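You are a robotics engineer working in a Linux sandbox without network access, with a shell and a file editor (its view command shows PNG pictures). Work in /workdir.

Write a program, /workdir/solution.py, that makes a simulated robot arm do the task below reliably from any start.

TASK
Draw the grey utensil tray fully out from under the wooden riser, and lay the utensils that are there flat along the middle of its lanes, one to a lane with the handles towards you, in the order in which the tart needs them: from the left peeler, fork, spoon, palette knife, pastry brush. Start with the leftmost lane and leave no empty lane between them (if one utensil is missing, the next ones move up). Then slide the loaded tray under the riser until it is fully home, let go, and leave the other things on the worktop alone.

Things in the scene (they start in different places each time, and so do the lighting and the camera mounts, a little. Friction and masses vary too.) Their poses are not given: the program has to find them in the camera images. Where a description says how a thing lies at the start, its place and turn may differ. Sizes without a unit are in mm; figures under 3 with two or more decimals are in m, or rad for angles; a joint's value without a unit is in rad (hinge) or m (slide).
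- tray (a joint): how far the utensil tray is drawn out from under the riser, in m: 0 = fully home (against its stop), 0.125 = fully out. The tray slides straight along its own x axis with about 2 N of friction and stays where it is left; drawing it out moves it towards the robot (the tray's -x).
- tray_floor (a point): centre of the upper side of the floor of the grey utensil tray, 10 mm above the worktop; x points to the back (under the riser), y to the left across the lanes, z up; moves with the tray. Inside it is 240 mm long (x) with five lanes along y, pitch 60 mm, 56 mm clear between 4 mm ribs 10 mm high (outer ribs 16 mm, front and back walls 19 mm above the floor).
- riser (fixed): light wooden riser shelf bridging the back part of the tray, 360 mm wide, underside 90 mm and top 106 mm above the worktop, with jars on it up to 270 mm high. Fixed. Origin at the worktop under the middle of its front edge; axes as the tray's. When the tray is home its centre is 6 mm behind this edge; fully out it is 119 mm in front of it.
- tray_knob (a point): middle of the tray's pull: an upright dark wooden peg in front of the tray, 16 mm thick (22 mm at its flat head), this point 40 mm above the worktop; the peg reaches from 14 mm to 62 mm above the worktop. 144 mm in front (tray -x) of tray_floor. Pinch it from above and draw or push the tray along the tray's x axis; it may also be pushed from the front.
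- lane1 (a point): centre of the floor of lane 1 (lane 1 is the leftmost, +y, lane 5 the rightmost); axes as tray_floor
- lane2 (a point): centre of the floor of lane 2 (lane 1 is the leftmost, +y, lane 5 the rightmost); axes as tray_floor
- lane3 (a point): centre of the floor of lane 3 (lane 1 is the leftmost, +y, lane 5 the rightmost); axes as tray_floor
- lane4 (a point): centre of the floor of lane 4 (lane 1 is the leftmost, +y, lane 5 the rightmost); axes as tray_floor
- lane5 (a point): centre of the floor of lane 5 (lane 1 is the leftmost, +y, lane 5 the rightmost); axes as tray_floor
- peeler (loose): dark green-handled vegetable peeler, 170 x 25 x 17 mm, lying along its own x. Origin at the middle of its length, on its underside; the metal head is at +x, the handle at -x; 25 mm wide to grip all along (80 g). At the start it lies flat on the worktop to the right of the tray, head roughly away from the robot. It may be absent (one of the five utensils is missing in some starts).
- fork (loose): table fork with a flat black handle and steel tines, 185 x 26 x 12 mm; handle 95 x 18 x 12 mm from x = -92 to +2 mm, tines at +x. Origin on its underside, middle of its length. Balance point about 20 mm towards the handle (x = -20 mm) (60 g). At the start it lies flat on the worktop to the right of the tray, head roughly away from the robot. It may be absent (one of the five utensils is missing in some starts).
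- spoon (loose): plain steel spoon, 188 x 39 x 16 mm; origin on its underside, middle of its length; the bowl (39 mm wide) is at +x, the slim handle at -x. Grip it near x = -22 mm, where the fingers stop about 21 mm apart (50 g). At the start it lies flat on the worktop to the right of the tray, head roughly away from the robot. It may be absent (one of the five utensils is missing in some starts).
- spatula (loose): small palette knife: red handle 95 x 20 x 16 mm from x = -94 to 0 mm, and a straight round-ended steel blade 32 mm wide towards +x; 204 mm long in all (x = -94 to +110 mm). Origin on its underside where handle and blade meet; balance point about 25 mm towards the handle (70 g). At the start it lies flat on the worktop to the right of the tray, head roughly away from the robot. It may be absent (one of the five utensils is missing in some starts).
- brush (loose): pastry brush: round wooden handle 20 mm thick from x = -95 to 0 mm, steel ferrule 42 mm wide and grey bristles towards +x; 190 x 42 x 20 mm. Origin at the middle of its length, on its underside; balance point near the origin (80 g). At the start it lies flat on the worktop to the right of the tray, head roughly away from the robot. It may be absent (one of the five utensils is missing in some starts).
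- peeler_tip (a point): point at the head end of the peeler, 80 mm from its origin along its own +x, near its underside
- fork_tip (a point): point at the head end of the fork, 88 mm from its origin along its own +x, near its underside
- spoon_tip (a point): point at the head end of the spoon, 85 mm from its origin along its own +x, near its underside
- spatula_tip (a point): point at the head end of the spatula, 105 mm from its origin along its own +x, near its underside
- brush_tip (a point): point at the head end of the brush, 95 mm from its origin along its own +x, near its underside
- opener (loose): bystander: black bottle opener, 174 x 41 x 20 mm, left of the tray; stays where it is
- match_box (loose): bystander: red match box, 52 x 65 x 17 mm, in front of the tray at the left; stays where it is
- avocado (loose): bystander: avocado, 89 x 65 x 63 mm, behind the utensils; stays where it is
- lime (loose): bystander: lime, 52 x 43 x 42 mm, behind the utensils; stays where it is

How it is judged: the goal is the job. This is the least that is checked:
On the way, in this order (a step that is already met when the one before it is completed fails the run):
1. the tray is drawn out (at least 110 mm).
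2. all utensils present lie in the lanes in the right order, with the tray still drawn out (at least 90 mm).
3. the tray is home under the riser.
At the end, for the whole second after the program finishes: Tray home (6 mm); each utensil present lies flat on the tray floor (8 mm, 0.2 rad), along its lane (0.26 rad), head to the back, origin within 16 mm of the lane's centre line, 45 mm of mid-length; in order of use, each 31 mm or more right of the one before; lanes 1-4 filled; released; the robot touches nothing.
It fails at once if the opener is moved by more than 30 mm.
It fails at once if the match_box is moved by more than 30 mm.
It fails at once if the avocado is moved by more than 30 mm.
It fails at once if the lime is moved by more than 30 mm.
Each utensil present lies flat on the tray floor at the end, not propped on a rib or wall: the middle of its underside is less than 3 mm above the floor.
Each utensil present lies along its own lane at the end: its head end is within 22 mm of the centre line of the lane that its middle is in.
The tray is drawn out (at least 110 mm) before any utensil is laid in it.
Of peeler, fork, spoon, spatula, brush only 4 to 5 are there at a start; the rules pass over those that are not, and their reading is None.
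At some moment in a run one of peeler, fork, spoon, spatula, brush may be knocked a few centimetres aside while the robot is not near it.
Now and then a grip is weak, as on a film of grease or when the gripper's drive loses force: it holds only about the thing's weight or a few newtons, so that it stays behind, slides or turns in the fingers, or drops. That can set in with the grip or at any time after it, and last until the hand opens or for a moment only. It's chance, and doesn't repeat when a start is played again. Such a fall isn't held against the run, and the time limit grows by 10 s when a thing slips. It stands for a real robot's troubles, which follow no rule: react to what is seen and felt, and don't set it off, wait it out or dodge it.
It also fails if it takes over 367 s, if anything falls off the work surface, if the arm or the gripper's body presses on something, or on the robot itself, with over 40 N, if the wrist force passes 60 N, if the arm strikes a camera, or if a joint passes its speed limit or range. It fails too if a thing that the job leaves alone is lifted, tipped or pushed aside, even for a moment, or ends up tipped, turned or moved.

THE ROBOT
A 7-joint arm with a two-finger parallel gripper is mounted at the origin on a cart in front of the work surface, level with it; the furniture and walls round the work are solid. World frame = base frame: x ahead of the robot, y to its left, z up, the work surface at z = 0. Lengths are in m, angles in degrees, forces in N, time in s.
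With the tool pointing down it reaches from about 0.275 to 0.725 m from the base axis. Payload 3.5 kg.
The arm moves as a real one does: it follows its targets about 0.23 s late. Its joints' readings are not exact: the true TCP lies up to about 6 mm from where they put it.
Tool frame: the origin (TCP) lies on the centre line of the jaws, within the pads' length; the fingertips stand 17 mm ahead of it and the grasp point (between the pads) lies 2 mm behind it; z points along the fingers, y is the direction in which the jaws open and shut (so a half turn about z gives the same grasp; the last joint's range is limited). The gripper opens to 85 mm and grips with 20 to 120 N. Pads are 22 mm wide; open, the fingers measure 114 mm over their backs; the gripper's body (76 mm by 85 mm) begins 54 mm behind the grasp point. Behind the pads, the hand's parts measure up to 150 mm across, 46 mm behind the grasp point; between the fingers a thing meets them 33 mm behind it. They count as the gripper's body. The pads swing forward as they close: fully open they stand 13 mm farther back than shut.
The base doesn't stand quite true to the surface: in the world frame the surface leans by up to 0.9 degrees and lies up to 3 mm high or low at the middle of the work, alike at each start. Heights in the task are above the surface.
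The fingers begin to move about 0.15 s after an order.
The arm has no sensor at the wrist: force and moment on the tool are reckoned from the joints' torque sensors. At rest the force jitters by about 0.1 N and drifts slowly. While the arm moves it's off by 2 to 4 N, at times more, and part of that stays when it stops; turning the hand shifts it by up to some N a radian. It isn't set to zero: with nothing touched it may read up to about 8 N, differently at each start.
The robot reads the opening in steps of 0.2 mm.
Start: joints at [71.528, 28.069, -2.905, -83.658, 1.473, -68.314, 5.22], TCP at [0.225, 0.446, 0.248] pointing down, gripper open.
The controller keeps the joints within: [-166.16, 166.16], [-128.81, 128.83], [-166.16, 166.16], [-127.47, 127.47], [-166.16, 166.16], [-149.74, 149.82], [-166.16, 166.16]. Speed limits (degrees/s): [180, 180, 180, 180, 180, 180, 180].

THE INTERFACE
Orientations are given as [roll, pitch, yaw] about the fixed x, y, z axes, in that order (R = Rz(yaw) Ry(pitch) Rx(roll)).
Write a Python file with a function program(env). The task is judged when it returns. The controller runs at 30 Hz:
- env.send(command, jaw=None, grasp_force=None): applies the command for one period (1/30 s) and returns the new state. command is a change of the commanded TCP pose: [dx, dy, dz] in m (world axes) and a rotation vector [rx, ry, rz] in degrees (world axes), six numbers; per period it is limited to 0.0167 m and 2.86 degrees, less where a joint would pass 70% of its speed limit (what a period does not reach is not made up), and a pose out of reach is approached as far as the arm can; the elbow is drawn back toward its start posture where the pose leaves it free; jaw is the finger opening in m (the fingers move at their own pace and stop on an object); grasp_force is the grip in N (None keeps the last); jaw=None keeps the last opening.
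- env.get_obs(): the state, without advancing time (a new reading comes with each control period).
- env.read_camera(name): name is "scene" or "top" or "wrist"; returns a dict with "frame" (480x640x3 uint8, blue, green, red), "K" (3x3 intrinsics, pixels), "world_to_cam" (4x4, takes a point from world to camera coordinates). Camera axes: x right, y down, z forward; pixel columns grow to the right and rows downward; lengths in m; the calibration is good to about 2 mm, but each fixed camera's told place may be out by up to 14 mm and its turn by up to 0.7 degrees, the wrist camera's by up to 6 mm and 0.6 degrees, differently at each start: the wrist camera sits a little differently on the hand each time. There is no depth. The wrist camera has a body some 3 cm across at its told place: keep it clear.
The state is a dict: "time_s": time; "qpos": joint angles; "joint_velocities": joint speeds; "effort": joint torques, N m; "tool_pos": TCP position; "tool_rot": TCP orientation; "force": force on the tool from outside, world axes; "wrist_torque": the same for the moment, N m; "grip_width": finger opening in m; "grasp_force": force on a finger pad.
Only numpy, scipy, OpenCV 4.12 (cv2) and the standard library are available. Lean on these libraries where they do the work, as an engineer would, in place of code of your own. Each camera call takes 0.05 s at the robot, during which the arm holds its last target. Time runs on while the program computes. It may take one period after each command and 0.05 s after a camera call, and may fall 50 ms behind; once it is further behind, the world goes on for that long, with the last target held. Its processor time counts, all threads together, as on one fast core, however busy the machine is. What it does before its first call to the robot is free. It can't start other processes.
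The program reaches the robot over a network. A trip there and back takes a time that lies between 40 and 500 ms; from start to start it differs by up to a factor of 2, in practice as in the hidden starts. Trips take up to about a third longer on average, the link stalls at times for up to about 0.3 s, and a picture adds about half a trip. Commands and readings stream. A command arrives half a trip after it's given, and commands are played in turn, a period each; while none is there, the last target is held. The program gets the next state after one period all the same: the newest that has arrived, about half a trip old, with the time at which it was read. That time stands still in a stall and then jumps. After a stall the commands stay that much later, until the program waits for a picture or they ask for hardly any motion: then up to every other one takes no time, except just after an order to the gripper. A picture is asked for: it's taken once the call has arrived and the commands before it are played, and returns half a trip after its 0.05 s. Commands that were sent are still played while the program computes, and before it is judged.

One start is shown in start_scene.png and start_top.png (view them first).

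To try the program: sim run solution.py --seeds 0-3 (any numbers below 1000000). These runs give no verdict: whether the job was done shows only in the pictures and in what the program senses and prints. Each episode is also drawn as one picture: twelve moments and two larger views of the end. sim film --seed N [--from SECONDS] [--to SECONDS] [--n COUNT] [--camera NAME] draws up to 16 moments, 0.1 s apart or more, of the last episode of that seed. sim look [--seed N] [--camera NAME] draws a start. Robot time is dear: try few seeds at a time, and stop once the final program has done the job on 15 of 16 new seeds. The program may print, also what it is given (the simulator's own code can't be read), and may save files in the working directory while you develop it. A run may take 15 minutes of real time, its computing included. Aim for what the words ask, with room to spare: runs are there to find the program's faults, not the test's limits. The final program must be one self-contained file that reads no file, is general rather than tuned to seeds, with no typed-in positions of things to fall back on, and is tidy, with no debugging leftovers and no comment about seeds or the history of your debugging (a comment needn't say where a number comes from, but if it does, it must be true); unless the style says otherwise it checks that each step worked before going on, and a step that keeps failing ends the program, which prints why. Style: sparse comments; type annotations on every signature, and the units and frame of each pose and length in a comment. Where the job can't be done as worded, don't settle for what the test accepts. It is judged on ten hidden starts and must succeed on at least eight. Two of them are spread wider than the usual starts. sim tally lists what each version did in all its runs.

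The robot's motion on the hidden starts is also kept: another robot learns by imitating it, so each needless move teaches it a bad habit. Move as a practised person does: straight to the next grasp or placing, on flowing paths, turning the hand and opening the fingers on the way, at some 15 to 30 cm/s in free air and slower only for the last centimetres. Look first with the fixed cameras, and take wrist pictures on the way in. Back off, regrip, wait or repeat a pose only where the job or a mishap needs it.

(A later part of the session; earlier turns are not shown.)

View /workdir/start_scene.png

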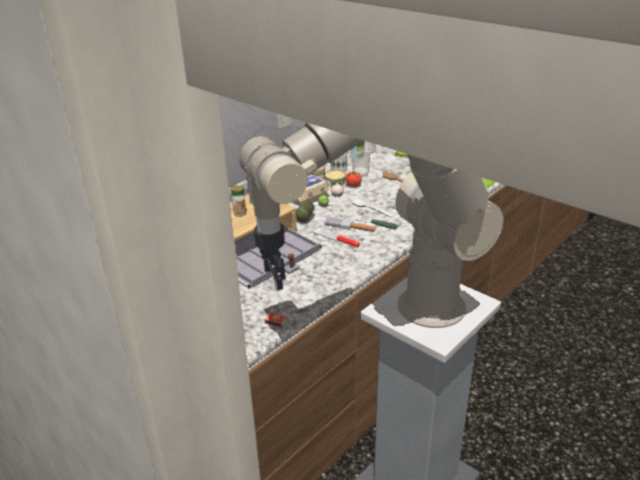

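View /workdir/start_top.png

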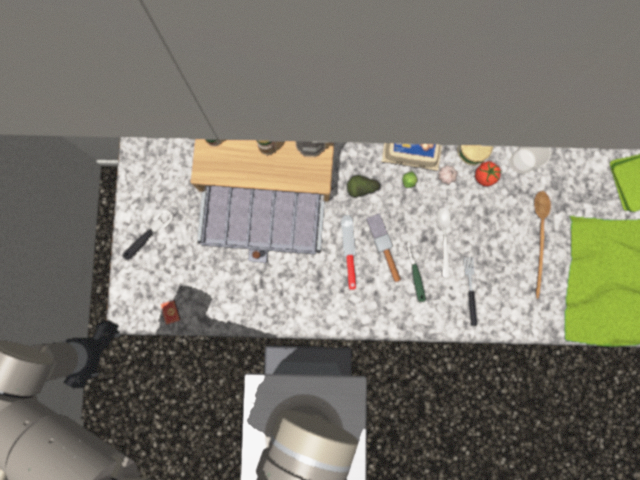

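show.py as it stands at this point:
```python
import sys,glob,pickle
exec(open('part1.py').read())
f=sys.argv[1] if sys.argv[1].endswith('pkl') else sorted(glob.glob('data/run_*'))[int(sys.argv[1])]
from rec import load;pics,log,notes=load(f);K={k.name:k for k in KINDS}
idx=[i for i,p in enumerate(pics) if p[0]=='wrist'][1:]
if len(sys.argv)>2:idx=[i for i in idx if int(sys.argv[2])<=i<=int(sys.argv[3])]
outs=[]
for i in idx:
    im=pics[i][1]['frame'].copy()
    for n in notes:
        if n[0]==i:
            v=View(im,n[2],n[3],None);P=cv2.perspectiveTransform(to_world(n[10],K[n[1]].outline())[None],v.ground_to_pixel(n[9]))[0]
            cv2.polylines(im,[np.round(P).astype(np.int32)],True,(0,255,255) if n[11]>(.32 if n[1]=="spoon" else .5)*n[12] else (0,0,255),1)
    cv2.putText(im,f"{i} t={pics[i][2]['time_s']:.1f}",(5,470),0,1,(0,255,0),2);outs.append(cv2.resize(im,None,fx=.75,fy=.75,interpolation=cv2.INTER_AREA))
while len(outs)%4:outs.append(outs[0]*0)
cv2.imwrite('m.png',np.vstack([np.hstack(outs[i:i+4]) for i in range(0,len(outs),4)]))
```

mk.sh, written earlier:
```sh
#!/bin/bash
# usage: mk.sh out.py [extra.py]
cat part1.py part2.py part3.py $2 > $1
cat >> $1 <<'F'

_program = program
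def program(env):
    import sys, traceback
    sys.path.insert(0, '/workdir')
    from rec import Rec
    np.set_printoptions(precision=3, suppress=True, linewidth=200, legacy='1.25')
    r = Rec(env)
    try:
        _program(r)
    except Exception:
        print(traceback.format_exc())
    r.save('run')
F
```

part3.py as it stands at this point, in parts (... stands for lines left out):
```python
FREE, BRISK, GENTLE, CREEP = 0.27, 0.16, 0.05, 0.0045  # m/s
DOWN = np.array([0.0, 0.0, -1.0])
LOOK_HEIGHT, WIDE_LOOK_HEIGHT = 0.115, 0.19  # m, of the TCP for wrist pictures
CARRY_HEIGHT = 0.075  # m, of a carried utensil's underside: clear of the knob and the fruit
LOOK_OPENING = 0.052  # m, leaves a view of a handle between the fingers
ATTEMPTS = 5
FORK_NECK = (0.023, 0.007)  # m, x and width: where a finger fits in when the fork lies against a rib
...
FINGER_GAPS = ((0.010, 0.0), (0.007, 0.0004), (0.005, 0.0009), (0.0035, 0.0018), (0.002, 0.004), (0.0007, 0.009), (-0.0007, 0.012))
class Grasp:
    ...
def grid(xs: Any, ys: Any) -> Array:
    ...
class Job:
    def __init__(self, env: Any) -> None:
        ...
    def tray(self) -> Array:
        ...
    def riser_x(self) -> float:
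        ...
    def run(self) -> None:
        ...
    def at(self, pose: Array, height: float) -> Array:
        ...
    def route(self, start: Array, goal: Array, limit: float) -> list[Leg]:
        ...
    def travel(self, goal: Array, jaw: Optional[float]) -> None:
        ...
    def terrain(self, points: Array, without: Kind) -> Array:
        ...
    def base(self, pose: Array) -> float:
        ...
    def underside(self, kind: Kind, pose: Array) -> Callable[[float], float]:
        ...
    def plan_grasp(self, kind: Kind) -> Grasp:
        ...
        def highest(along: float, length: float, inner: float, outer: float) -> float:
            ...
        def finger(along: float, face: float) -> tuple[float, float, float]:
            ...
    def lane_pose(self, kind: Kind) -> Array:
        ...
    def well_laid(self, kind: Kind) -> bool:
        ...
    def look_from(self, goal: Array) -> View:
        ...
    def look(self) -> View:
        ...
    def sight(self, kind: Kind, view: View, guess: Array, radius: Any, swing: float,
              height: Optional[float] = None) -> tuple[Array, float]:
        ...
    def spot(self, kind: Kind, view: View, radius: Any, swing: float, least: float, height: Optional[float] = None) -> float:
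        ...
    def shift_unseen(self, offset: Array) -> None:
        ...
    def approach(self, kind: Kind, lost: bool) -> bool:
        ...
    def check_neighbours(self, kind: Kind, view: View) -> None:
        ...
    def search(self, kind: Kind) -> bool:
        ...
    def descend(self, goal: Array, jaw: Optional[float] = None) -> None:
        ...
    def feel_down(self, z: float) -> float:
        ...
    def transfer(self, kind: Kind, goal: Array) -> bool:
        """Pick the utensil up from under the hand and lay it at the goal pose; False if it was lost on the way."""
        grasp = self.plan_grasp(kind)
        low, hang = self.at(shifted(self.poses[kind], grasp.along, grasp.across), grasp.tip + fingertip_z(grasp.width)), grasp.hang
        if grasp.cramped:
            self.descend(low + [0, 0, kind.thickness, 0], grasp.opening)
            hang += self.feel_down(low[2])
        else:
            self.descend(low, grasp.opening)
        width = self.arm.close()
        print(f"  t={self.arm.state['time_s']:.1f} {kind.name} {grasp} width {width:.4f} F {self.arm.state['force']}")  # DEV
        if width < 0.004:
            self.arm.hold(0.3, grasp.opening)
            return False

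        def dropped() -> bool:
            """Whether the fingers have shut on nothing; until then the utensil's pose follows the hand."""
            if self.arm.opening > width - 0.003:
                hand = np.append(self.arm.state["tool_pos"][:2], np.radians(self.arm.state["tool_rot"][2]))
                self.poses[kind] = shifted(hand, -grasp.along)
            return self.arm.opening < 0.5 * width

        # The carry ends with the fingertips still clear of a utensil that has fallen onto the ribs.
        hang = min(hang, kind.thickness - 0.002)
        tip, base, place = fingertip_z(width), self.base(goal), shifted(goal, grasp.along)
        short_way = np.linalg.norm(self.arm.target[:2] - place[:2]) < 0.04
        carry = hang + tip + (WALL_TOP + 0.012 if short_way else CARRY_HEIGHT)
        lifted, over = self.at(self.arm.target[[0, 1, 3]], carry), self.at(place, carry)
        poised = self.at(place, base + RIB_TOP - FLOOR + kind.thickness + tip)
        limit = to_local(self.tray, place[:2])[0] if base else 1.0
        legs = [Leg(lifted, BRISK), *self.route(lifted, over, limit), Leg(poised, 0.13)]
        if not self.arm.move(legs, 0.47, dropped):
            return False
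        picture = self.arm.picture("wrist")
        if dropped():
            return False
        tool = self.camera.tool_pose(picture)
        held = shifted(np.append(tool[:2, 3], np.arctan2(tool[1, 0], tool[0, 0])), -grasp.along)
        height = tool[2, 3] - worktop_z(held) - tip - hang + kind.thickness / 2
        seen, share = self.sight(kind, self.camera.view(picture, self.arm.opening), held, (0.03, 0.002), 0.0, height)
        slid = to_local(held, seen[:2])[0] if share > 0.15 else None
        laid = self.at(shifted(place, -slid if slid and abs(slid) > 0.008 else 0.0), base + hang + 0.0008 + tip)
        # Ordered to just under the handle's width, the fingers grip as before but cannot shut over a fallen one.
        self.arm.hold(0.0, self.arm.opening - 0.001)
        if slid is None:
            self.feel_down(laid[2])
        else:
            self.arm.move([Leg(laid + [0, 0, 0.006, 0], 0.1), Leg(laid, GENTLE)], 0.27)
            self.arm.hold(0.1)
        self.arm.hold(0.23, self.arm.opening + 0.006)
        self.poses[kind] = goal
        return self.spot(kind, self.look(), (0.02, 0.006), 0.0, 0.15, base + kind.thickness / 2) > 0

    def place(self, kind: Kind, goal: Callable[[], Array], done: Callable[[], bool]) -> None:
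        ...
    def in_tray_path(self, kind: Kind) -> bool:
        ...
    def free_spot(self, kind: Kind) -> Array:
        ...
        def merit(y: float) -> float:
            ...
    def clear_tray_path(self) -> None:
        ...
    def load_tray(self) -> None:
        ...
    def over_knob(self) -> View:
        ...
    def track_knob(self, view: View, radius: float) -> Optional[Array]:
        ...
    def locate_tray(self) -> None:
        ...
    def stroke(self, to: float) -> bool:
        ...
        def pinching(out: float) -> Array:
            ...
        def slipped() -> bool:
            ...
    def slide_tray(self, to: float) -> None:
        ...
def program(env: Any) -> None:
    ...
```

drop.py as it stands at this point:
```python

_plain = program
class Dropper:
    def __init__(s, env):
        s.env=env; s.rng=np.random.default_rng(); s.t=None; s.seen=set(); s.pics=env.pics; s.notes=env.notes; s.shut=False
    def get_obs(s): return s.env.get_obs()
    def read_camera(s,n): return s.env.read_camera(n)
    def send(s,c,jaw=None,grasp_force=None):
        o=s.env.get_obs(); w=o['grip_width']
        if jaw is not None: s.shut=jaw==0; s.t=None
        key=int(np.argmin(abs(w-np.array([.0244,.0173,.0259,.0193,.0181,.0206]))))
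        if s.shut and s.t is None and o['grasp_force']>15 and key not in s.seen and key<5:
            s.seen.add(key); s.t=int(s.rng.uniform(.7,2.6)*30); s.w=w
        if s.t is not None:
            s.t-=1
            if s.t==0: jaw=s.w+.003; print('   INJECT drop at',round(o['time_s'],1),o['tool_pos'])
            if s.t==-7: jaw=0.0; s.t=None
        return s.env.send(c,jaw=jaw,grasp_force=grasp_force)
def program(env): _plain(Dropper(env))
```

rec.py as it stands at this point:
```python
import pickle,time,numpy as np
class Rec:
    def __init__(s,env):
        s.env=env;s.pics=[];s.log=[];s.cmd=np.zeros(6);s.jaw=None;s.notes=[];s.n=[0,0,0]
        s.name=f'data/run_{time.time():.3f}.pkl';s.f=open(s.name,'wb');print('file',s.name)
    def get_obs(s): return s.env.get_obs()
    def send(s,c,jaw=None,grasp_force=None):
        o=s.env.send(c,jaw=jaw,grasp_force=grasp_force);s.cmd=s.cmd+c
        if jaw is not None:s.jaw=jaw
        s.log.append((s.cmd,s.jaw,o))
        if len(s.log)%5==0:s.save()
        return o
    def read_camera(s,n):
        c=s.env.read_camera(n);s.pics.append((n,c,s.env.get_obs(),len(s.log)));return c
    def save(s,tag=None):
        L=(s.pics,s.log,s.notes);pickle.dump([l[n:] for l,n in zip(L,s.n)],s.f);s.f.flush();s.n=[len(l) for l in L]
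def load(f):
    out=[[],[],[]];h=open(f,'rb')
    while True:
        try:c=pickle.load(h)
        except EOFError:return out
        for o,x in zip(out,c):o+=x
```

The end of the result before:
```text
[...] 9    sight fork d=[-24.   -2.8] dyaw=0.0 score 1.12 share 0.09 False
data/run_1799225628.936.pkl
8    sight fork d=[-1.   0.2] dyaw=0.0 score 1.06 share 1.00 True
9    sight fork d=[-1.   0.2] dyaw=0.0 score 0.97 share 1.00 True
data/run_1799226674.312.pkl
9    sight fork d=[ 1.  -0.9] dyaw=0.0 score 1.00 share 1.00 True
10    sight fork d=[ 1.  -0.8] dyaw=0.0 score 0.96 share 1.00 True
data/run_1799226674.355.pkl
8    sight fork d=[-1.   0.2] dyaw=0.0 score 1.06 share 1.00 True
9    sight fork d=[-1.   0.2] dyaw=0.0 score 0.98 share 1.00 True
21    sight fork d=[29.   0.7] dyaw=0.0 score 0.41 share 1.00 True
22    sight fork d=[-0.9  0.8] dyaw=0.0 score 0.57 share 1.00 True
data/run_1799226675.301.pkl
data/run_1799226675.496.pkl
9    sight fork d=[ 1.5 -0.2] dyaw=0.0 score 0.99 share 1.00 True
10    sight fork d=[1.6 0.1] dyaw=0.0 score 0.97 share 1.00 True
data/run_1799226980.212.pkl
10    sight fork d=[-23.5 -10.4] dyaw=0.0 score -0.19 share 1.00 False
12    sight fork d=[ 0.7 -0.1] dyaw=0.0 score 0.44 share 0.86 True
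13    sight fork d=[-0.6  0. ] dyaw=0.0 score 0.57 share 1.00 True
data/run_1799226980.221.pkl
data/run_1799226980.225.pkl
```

```bash
cd /workdir && python3 - <<'E'
s=open('part3.py').read()
s=s.replace("""        seen, share = self.sight(kind, self.camera.view(picture, self.arm.opening), held, (0.03, 0.002), 0.0, height)
""","""        play = 0.01 if grasp.width < kind.grip_width else 0.03  # m that it could have slid; little at the fork's neck
        seen, share = self.sight(kind, self.camera.view(picture, self.arm.opening), held, (play, 0.002), 0.0, height)
""")
open('part3.py','w').write(s)
s=open('drop.py').read()
s=s.replace("if s.t==-7","if s.t==-4").replace("key<5:","key<5 and w>.012:").replace("uniform(.7,2.6)","uniform(.6,3.0)")
open('drop.py','w').write(s)
E
./mk.sh dev2.py drop.py && sim run dev2.py --seeds 102-105 | cut -c1-190
```

```text
seed 102: ran (73.34 s, 1.5 s of it while the program computed)
  peaks (forces smoothed over 0.04 s; joint_speed as a share of its limit): {'wrist_N': 28.59, 'joint_speed': 0.27}
  printed:
    file data/run_1799227312.186.pkl
    tray [ 0.597  0.126 -0.046] 0.0208 palet [ 0.538 -0.323  0.194] 0.74 peele [ 0.494 -0.396  0.231] 0.61 brush [ 0.665 -0.648 -0.313] 0.23 fork [ 0.507 -0.184  0.12 ] 0.73 spoon [ 0.43  -0
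      t=3.2 look 2 [-2.315  1.276 -4.   ]
      knob [-8.634 -7.161] 0.73 [-3.018 -2.618]
      t=6.6 stroke held True felt True w 0.0206 F 8.1 [ 7.713 -7.288 -7.924] out 0.1250
      knob out 0.1246 across -0.0001 score 0.71
      t=10.2 look 4 [-2.287  1.275 -4.091]
        sight peeler d=[-8.343 -4.162] dyaw=-0.6 score 0.79 share 1.00 True
        sight spoon d=[0.01 1.6 ] dyaw=-1.3 score 0.54 share 0.58 True
        sight palette knife d=[ 1.095 -0.442] dyaw=-0.7 score 0.81 share 1.00 True
      t=12.0 peeler Grasp(along=-0.02, across=0.0, width=0.025, opening=0.045000000000000005, tip=0.0055, hang=0.0055, cramped=False) width 0.0244 F [ 4.806 -0.814  4.054]
       INJECT drop at 13.3 [ 0.455 -0.359  0.098]
    The peeler did not arrive as it should; looking for it again.
      t=15.9 look 6 [-2.292  1.283 -4.082]
        sight peeler d=[  4.051 -28.595] dyaw=-9.7 score 0.80 share 1.00 True
        sight fork d=[3.336 1.267] dyaw=0.6 score 0.83 share 1.00 True
        sight spoon d=[17.064 -0.078] dyaw=-7.4 score 0.33 share 0.52 True
        sight palette knife d=[0.74  3.371] dyaw=-0.5 score 0.66 share 0.24 True
        sight palette knife d=[-108.844    8.543] dyaw=3.9 score 0.00 share 0.00 False
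      t=22.0 peeler Grasp(along=-0.02, across=0.0025, width=0.025, opening=0.04, tip=0.0135, hang=0.0135, cramped=True) width 0.0239 F [ 4.191 -1.467  0.534]
        sight peeler d=[-0.964 -0.512] dyaw=0.0 score 0.84 share 0.72 True
        sight peeler d=[-0.862 -0.086] dyaw=0.0 score 0.84 share 0.77 True
      t=29.3 look 8 [-2.287  1.279 -4.097]
        sight fork d=[-0.054 -0.03 ] dyaw=-0.9 score 0.83 share 1.00 True
        sight spoon d=[0.485 4.879] dyaw=-6.2 score 0.46 share 0.38 True
        sight palette knife d=[-15.431   4.286] dyaw=-0.2 score 0.68 share 0.18 True
        sight palette knife d=[-101.727   21.19 ] dyaw=-22.8 score 0.00 share 0.00 False
      t=31.0 fork Grasp(along=-0.02, across=0.0, width=0.018, opening=0.038, tip=0.003, hang=0.003, cramped=False) width 0.0173 F [ 5.213 -2.841  9.417]
       INJECT drop at 33.4 [0.445 0.147 0.097]
    The fork did not arrive as it should; looking for it again.
      t=35.1 look 8 [-2.287  1.279 -4.097]
        sight fork d=[ 2.561 -9.029] dyaw=2.2 score 0.81 share 1.00 True
        sight peeler d=[ 1.15  -0.099] dyaw=-0.6 score 0.85 share 0.67 True
      t=40.0 fork Grasp(along=0.023, across=0.0032500000000000003, width=0.007, opening=0.0205, tip=0.013000000000000001, hang=0.003000000000000001, cramped=True) width 0.0068 F [ 4.358 -3.5
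        sight fork d=[ 0.371 -0.126] dyaw=0.0 score 0.49 share 0.86 True
        sight fork d=[-0.171  0.374] dyaw=0.0 score 0.59 share 1.00 True
      t=45.1 look 8 [-2.287  1.279 -4.097]
        sight spoon d=[ 0.897 -0.665] dyaw=0.2 score 0.51 share 0.99 True
        sight palette knife d=[-0.667  0.601] dyaw=0.5 score 0.74 share 0.92 True
      t=46.8 spoon Grasp(along=-0.022, across=0.0, width=0.025, opening=0.045000000000000005, tip=0.003, hang=0.003, cramped=False) width 0.0261 F [ 3.446 -2.794  9.645]
       INJECT drop at 48.9 [0.435 0.022 0.098]
    The spoon did not arrive as it should; looking for it again.
      t=50.8 look 8 [-2.287  1.279 -4.097]
        sight spoon d=[-3.653  4.765] dyaw=0.9 score 0.80 share 0.99 True
        sight peeler d=[ 0.614 -0.283] dyaw=1.1 score 0.83 share 0.87 True
        sight fork d=[ 1.445 -0.814] dyaw=1.4 score 0.53 share 0.56 True
      t=53.5 look 8 [-2.287  1.279 -4.097]
        sight palette knife d=[ 0.631 -0.315] dyaw=-0.5 score 0.80 share 1.00 True
      t=55.0 palette knife Grasp(along=-0.025, across=0.0, width=0.02, opening=0.04, tip=0.004, hang=0.004, cramped=False) width 0.0193 F [ 5.003 -2.832 -0.455]
       INJECT drop at 56.1 [ 0.498 -0.331  0.088]
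    The palette knife did not arrive as it should; looking for it again.
      t=58.5 look 8 [-2.287  1.279 -4.097]
        sight palette knife d=[  4.004 -40.641] dyaw=12.1 score 0.84 share 0.60 True
      t=59.4 look 8 [-2.287  1.279 -4.097]
        sight palette knife d=[-2.295 -0.741] dyaw=-0.6 score 0.80 share 1.00 True
      t=61.0 palette knife Grasp(along=-0.025, across=0.0, width=0.02, opening=0.04, tip=0.004, hang=0.004, cramped=False) width 0.0194 F [ 5.157 -3.3   -0.043]
        sight palette knife d=[ 1.077 -0.575] dyaw=0.0 score 0.85 share 0.56 True
        sight palette knife d=[ 1.34  -0.048] dyaw=0.0 score 0.83 share 0.64 True
      t=66.6 look 8 [-2.287  1.279 -4.097]
      knob out 0.1245 across -0.0007 score 0.69
        sight peeler d=[-0.152  0.667] dyaw=0.3 score 0.81 share 1.00 True
        sight fork d=[-1.013  0.461] dyaw=-0.4 score 0.78 share 1.00 True
        sight spoon d=[1.081 0.176] dyaw=-0.3 score 0.81 share 0.68 True
        sight palette knife d=[-1.242  0.596] dyaw=-0.3 score 0.80 share 1.00 True
      t=70.5 stroke held True felt True w 0.0206 F 8.1 [-8.271 -2.548 20.713] out -0.0013
      knob out 0.0001 across -0.0007 score 0.71
    Done: peeler, fork, spoon, palette knife laid in the tray, and the tray is home.
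seed 103: ran (104.25 s, 2.02 s of it while the program computed)
  peaks (forces smoothed over 0.04 s; joint_speed as a share of its limit): {'wrist_N': 20.32, 'joint_speed': 0.24}
  printed:
    file data/run_1799227312.190.pkl
    tray [0.63 0.18 0.09] 0.0255 palet [ 0.409 -0.446 -0.132] 0.69 peele [ 0.417 -0.311  0.094] 0.53 brush [ 0.51  -0.195  0.146] 0.52 fork [ 0.432 -0.072 -0.001] 0.70 spoon [ 0.421 -0.384 -
      t=3.4 look 2 [ 2.772 -2.284  0.565]
      knob [  4.212 -21.776] 0.77 [4.637 5.137]
      t=6.7 stroke held True felt True w 0.0206 F 8.3 [  9.029  -8.568 -11.684] out 0.1241
      knob out 0.1236 across -0.0005 score 0.72
      t=9.8 look 4 [ 2.822 -2.363  0.446]
        sight peeler d=[-7.279 -8.757] dyaw=-0.1 score 0.79 share 1.00 True
        sight spoon d=[ 1.58  -0.418] dyaw=2.6 score 0.52 share 0.63 True
        sight palette knife d=[-10.249   2.758] dyaw=-0.6 score 0.81 share 0.24 True
        sight palette knife d=[-107.753   30.874] dyaw=-31.5 score 0.00 share 0.00 False
        sight brush d=[ 2.236 -0.241] dyaw=-0.2 score 0.83 share 0.97 True
      t=11.5 peeler Grasp(along=-0.02, across=0.0, width=0.025, opening=0.045000000000000005, tip=0.0055, hang=0.0055, cramped=False) width 0.0244 F [-1.832 -1.247  6.194]
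       INJECT drop at 14.0 [0.451 0.041 0.101]
    The peeler did not arrive as it should; looking for it again.
      t=16.2 look 6 [ 2.844 -2.407  0.365]
        sight peeler d=[ -4.051 -14.161] dyaw=1.9 score 0.79 share 1.00 True
      t=22.2 peeler Grasp(along=-0.02, across=0.0, width=0.025, opening=0.045000000000000005, tip=0.021500000000000002, hang=0.011500000000000002, cramped=True) width 0.0242 F [ 0.001 -2.825
        sight peeler d=[ 2.277 -0.684] dyaw=0.0 score 0.78 share 0.81 True
        sight peeler d=[ 2.485 -0.171] dyaw=0.0 score 0.78 share 0.88 True
      t=27.7 look 8 [ 2.854 -2.425  0.348]
        sight fork d=[3.044 2.284] dyaw=-1.9 score 0.83 share 1.00 True
        sight brush d=[3.775 3.232] dyaw=-1.0 score 0.43 share 0.12 False
        sight brush d=[-127.011  -25.003] dyaw=32.8 score 0.00 share 0.00 False
      t=29.3 fork Grasp(along=-0.02, across=0.0, width=0.018, opening=0.038, tip=0.003, hang=0.003, cramped=False) width 0.0173 F [-0.705 -2.138 13.036]
        sight fork d=[-0.126  0.124] dyaw=0.0 score 0.83 share 1.00 True
        sight fork d=[ 0.071 -0.035] dyaw=0.0 score 0.82 share 1.00 True
      t=36.4 look 8 [ 2.854 -2.425  0.348]
        sight spoon d=[0.098 2.036] dyaw=-1.3 score 0.44 share 1.00 True
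        sight palette knife d=[-20.874   8.303] dyaw=7.4 score -0.51 share 0.29 False
        sight palette knife d=[-22.761 -92.557] dyaw=24.1 score 0.10 share 0.38 False
      t=38.1 spoon Grasp(along=-0.022, across=0.0, width=0.025, opening=0.045000000000000005, tip=0.003, hang=0.003, cramped=False) width 0.0261 F [-0.475 -1.142 10.418]
       INJECT drop at 39.2 [ 0.404 -0.385  0.092]
    The spoon did not arrive as it should; looking for it again.
      t=41.7 look 8 [ 2.854 -2.425  0.348]
        sight spoon d=[ 2.233 -9.224] dyaw=1.8 score 0.47 share 1.00 True
        sight brush d=[-1.011  1.059] dyaw=-1.4 score 0.80 share 1.00 True
      t=43.6 spoon Grasp(along=-0.052, across=0.0, width=0.025, opening=0.045000000000000005, tip=0.003, hang=0.003, cramped=False) width 0.0204 F [-0.645 -0.325  7.7  ]
        sight spoon d=[-2.021 -0.302] dyaw=0.0 score 0.58 share 0.71 True
        sight spoon d=[-0.789  0.139] dyaw=0.0 score 0.59 share 0.73 True
      t=51.5 look 8 [ 2.854 -2.425  0.348]
        sight palette knife d=[-15.028 -38.004] dyaw=14.9 score 0.17 share 0.43 False
        sight palette knife d=[ 14.333 -54.265] dyaw=-11.2 score 0.79 share 0.87 True
      t=53.2 palette knife Grasp(along=-0.025, across=0.0, width=0.02, opening=0.04, tip=0.004, hang=0.004, cramped=False) width 0.0194 F [ 0.307 -1.995  5.122]
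       INJECT drop at 54.8 [ 0.417 -0.38   0.099]
    The palette knife did not arrive as it should; looking for it again.
      t=57.1 look 8 [ 2.854 -2.425  0.348]
        sight palette knife d=[-3.319 -1.548] dyaw=3.9 score 0.79 share 1.00 True
        sight brush d=[-0.586  0.947] dyaw=0.4 score 0.80 share 1.00 True
      t=58.8 palette knife Grasp(along=-0.065, across=0.0, width=0.02, opening=0.04, tip=0.004, hang=0.004, cramped=False) width 0.0194 F [-1.61  -1.727  6.308]
        sight palette knife d=[-0.667 -0.426] dyaw=0.0 score 0.80 share 0.91 True
        sight palette knife d=[-0.859  0.394] dyaw=0.0 score 0.78 share 1.00 True
      t=65.1 look 8 [ 2.854 -2.425  0.348]
        sight brush d=[-1.287  0.621] dyaw=-0.8 score 0.79 share 1.00 True
      t=66.7 brush Grasp(along=-0.017, across=0.0, width=0.02, opening=0.04, tip=0.004, hang=0.004, cramped=False) width 0.0181 F [-0.838 -1.009 11.293]
       INJECT drop at 67.9 [ 0.494 -0.203  0.094]
    The brush did not arrive as it should; looking for it again.
      t=70.2 look 8 [ 2.854 -2.425  0.348]
        sight brush d=[4.175 8.237] dyaw=-15.4 score 0.80 share 1.00 True
        sight palette knife d=[ 2.154 -0.067] dyaw=-0.2 score 0.77 share 0.84 True
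      t=77.3 brush Grasp(along=-0.047, across=0.0, width=0.02, opening=0.04, tip=0.027620000000000002, hang=0.004, cramped=True) width 0.0000 F [-0.139 -2.275  6.541]
    The brush did not arrive as it should; looking for it again.
      t=78.7 look 8 [ 2.854 -2.425  0.348]
        sight brush d=[-0.082 -0.015] dyaw=-0.1 score 0.80 share 1.00 True
        sight palette knife d=[-0.08  -0.615] dyaw=-1.8 score 0.69 share 0.51 True
      t=85.8 brush Grasp(along=-0.047, across=0.0, width=0.02, opening=0.04, tip=0.027620000000000002, hang=0.004, cramped=True) width 0.0000 F [-0.37  -1.054  5.303]
    The brush did not arrive as it should; looking for it again.
      t=87.2 look 8 [ 2.854 -2.425  0.348]
        sight brush d=[0. 0.] dyaw=0.0 score 0.80 share 1.00 True
        sight palette knife d=[0.066 0.135] dyaw=0.1 score 0.69 share 0.50 True
      t=94.1 brush Grasp(along=-0.047, across=0.0, width=0.02, opening=0.04, tip=0.027620000000000002, hang=0.004, cramped=True) width 0.0000 F [-1.027 -2.207  6.063]
    The brush did not arrive as it should; looking for it again.
      t=95.5 look 8 [ 2.854 -2.425  0.348]
        sight brush d=[0. 0.] dyaw=0.0 score 0.80 share 1.00 True
        sight palette knife d=[-0.006 -0.047] dyaw=0.1 score 0.69 share 0.50 True
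      t=102.5 brush Grasp(along=-0.047, across=0.0, width=0.02, opening=0.04, tip=0.027620000000000002, hang=0.004, cramped=True) width 0.0000 F [-1.707 -1.784  5.273]
    The brush did not arrive as it should; looking for it again.
    Stopped: the brush could not be laid down in 5 attempts.
seed 104: stopped at 50.07 s: the force at the wrist passed 60 N (50.07 s, 1.48 s of it while the program computed)
  peaks (forces smoothed over 0.04 s; joint_speed as a share of its limit): {'wrist_N': 61.36, 'joint_speed': 0.3}
  printed:
    file data/run_1799227312.179.pkl
    tray [0.629 0.144 0.042] 0.0021 palet [ 0.752 -0.471 -0.135] 0.16 peele [ 0.36  -0.335 -0.033] 0.61 brush [ 0.505 -0.128  0.301] 0.59 fork [ 0.402 -0.43  -0.103] 0.77 spoon [ 0.471 -0.22
      t=3.9 look 2 [3.226 1.997 2.222]
      knob [21.332 -4.002] 0.82 [1.791 2.391]
      t=7.5 stroke held True felt True w 0.0206 F 8.6 [  8.785  -6.362 -15.728] out 0.1243
      knob out 0.1235 across 0.0001 score 0.71
      t=10.9 look 4 [3.215 1.997 2.237]
        sight peeler d=[-6.803 -8.35 ] dyaw=-0.6 score 0.75 share 1.00 True
        sight fork d=[ 0.159 -2.269] dyaw=-0.7 score 0.65 share 1.00 True
        sight spoon d=[0.657 2.801] dyaw=1.9 score 0.50 share 0.58 True
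      t=12.6 peeler Grasp(along=-0.02, across=0.0, width=0.025, opening=0.045000000000000005, tip=0.0055, hang=0.0055, cramped=False) width 0.0244 F [-0.43  -3.877  3.952]
       INJECT drop at 13.6 [ 0.356 -0.344  0.076]
    The peeler did not arrive as it should; looking for it again.
      t=16.3 look 6 [3.198 2.002 2.268]
        sight peeler d=[-23.826 -25.562] dyaw=-41.9 score 0.72 share 1.00 True
        sight spoon d=[ 1.392 -1.947] dyaw=-3.1 score 0.60 share 0.64 True
        sight brush d=[ 5.775 -0.643] dyaw=-0.7 score 0.85 share 0.80 True
      t=18.4 peeler Grasp(along=-0.02, across=0.0, width=0.025, opening=0.045000000000000005, tip=0.0055, hang=0.0055, cramped=False) width 0.0249 F [-1.594 -1.76  11.727]
        sight peeler d=[ 1.024 -0.414] dyaw=0.0 score 0.85 share 0.80 True
        sight peeler d=[1.282 0.379] dyaw=0.0 score 0.84 share 0.84 True
      t=27.0 look 8 [3.188 2.002 2.288]
        sight fork d=[-0.723  0.363] dyaw=0.2 score 0.74 share 1.00 True
      t=28.6 fork Grasp(along=-0.02, across=0.0, width=0.018, opening=0.038, tip=0.003, hang=0.003, cramped=False) width 0.0173 F [-1.712 -3.79   4.799]
       INJECT drop at 29.4 [ 0.394 -0.44   0.034]
    The fork did not arrive as it should; looking for it again.
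      t=32.0 look 8 [3.188 2.002 2.288]
        sight fork d=[ 39.876 -15.369] dyaw=9.4 score 0.33 share 1.00 False
      t=33.3 look 8 [3.188 2.002 2.288]
        sight fork d=[-83.361  -6.109] dyaw=9.4 score 0.82 share 1.00 True
      t=34.7 look 8 [3.188 2.002 2.288]
        sight fork d=[-0.745  0.413] dyaw=0.1 score 0.81 share 1.00 True
      t=36.5 fork Grasp(along=-0.02, across=0.0, width=0.018, opening=0.038, tip=0.003, hang=0.003, cramped=False) width 0.0173 F [ 1.381 -2.711 14.693]
        sight fork d=[ 0.152 -0.102] dyaw=0.0 score 0.86 share 1.00 True
        sight fork d=[0.044 0.105] dyaw=0.0 score 0.80 share 1.00 True
      t=44.5 look 8 [3.188 2.002 2.288]
        sight spoon d=[ 1.264 -0.262] dyaw=-0.6 score 0.52 share 1.00 True
        sight brush d=[-1.943  0.309] dyaw=0.0 score 0.81 share 1.00 True
      t=46.2 spoon Grasp(along=-0.022, across=0.0, width=0.025, opening=0.045000000000000005, tip=0.003, hang=0.003, cramped=False) width 0.0261 F [ 0.21  -4.125 12.141]
       INJECT drop at 48.6 [0.502 0.087 0.098]
        sight spoon d=[1.063 0.999] dyaw=0.0 score 0.70 share 0.65 True
seed 105: ran (47.43 s, 2.08 s of it while the program computed)
  peaks (forces smoothed over 0.04 s; joint_speed as a share of its limit): {'wrist_N': 21.64, 'joint_speed': 0.26}
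  printed:
    file data/run_1799227312.179.pkl
    tray [ 0.622  0.119 -0.069] 0.0274 palet [ 0.473 -0.356  0.148] 0.74 peele [ 0.386 -0.447 -0.17 ] 0.57 brush [ 0.499 -0.089 -0.181] 0.55 fork [ 0.466 -0.261 -0.243] 0.74 spoon [ 0.539 -0
      t=3.8 look 2 [-0.862 -4.495  1.913]
      knob [ -7.998 -18.905] 0.71 [-3.737 -3.937]
      t=7.0 stroke held True felt True w 0.0206 F 8.2 [ 7.788 -6.624 -9.079] out 0.1244
      knob out 0.1245 across -0.0001 score 0.71
      t=10.6 look 4 [-0.842 -4.497  1.908]
        sight peeler d=[  0.335 -10.111] dyaw=0.8 score 0.80 share 1.00 True
        sight palette knife d=[0.36  0.936] dyaw=0.5 score 0.80 share 1.00 True
      t=12.4 peeler Grasp(along=-0.02, across=0.0, width=0.025, opening=0.045000000000000005, tip=0.0055, hang=0.0055, cramped=False) width 0.0244 F [5.854 0.202 9.814]
       INJECT drop at 14.5 [ 0.396 -0.262  0.1  ]
    The peeler did not arrive as it should; looking for it again.
      t=17.4 look 6 [-0.844 -4.498  1.909]
        sight peeler d=[-10.869   0.043] dyaw=2.1 score 0.76 share 1.00 True
        sight spoon d=[-20.109  11.169] dyaw=2.0 score 0.36 share 0.42 False
        sight spoon d=[-12.054 -69.831] dyaw=-14.9 score 0.20 share 0.62 False
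        sight brush d=[-1.886  2.193] dyaw=-1.6 score 0.81 share 1.00 True
      t=23.6 peeler Grasp(along=-0.02, across=0.0, width=0.025, opening=0.045000000000000005, tip=0.0275, hang=0.0275, cramped=True) width 0.0023 F [ 4.839 -1.861  3.229]
    The peeler did not arrive as it should; looking for it again.
      t=25.0 look 8 [-0.847 -4.495  1.909]
        sight peeler d=[0.457 1.177] dyaw=-0.4 score 0.77 share 1.00 True
        sight spoon d=[-20.234  10.248] dyaw=2.5 score 0.37 share 0.55 False
        sight spoon d=[ 13.446 -58.323] dyaw=-27.9 score 0.08 share 1.00 False
        sight brush d=[0.231 0.273] dyaw=-0.0 score 0.82 share 1.00 True
      t=30.9 peeler Grasp(along=-0.02, across=0.0, width=0.025, opening=0.045000000000000005, tip=0.0275, hang=0.0275, cramped=True) width 0.0015 F [ 4.284 -4.44   8.516]
    The peeler did not arrive as it should; looking for it again.
      t=32.3 look 8 [-0.847 -4.495  1.909]
        sight peeler d=[0.226 0.111] dyaw=-0.2 score 0.77 share 1.00 True
        sight spoon d=[-20.272  10.639] dyaw=2.6 score 0.37 share 0.52 False
        sight spoon d=[  9.037 -70.579] dyaw=-19.1 score 0.10 share 0.84 False
        sight brush d=[ 0.101 -0.099] dyaw=-0.0 score 0.82 share 1.00 True
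      t=38.2 peeler Grasp(along=-0.02, across=0.0, width=0.025, opening=0.045000000000000005, tip=0.0275, hang=0.0275, cramped=True) width 0.0013 F [ 5.505 -5.287  9.144]
    The peeler did not arrive as it should; looking for it again.
      t=39.6 look 8 [-0.847 -4.495  1.909]
        sight peeler d=[-0.001  0.217] dyaw=-0.0 score 0.77 share 1.00 True
        sight spoon d=[-19.34   18.629] dyaw=-0.6 score 0.41 share 0.61 False
        sight spoon d=[  2.1   -49.493] dyaw=-24.7 score 0.10 share 1.00 False
        sight brush d=[-0.031 -0.078] dyaw=0.1 score 0.82 share 1.00 True
      t=45.7 peeler Grasp(along=-0.02, across=0.0, width=0.025, opening=0.045000000000000005, tip=0.0275, hang=0.0275, cramped=True) width 0.0008 F [ 4.311 -4.066 11.653]
    The peeler did not arrive as it should; looking for it again.
    Stopped: the peeler could not be laid down in 5 attempts.
seed 102 drawn, picture: /workdir/pics/film_26_102.png
seed 103 drawn, picture: /workdir/pics/film_26_103.png
seed 104 drawn, picture: /workdir/pics/film_26_104.png
seed 105 drawn, picture: /workdir/pics/film_26_105.png
4 run
```

```bash
cd /workdir && sed -i "s/{time.time():.3f}/{time.time():.6f}/" rec.py && rm data/run_1799227312.179.pkl; python3 show.py data/run_1799227312.190.pkl 19 26; sim film --seed 104 --from 48.4 --to 50.07 --n 8 --camera wrist; sim film --seed 105 --from 16 --to 26 --n 8 --camera wrist
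```

View /workdir/m.png

```text
picture: /workdir/pics/part_0_104.png
picture: /workdir/pics/part_1_105.png
```

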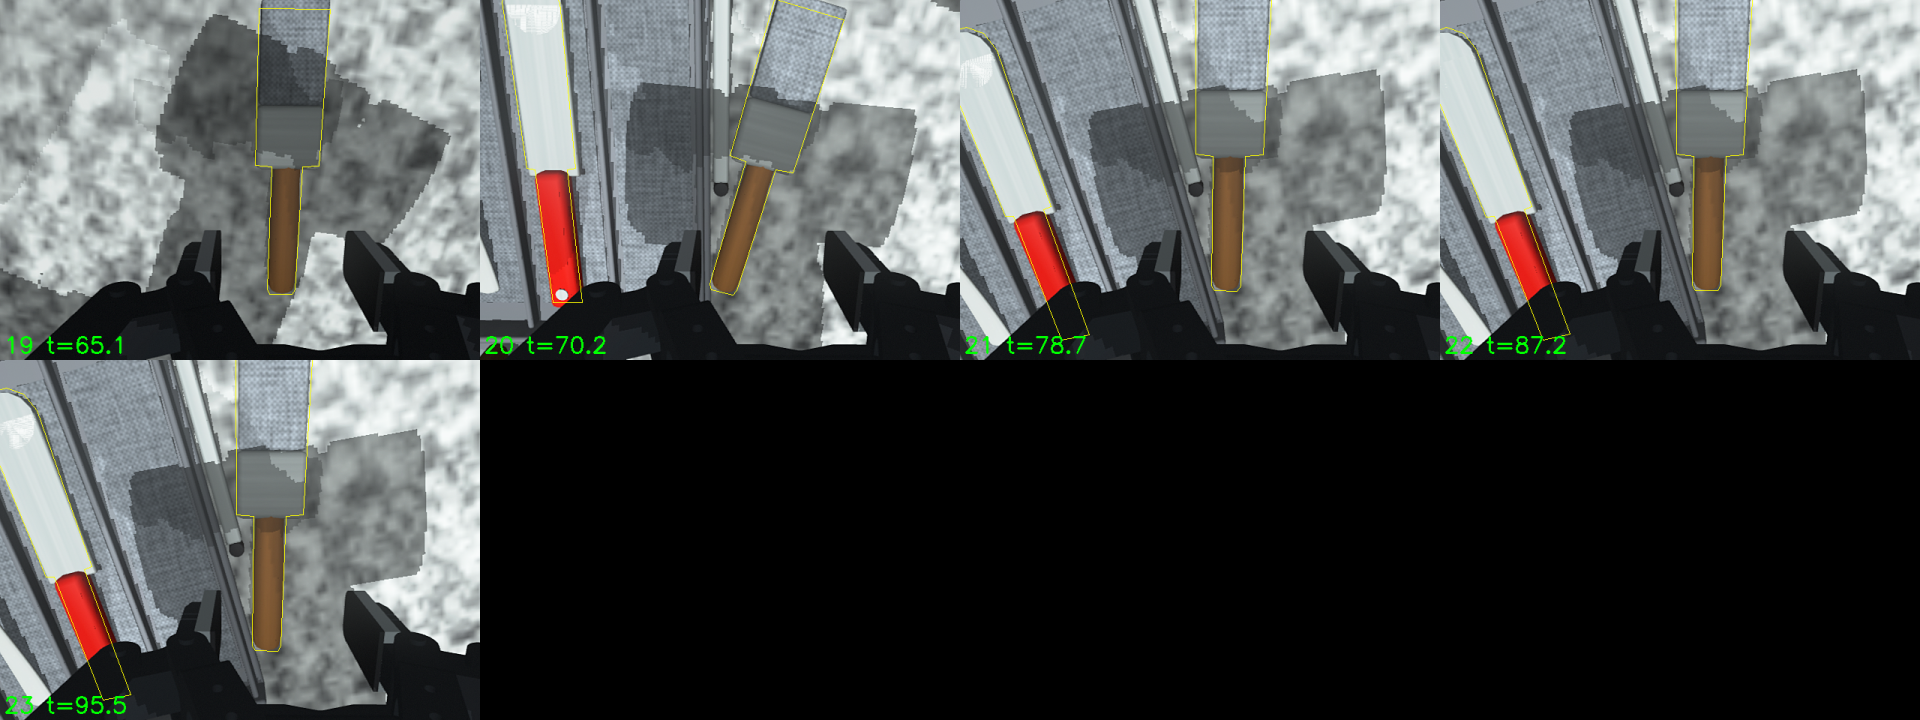

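View /workdir/pics/part_0_104.png

View /workdir/pics/part_1_105.png

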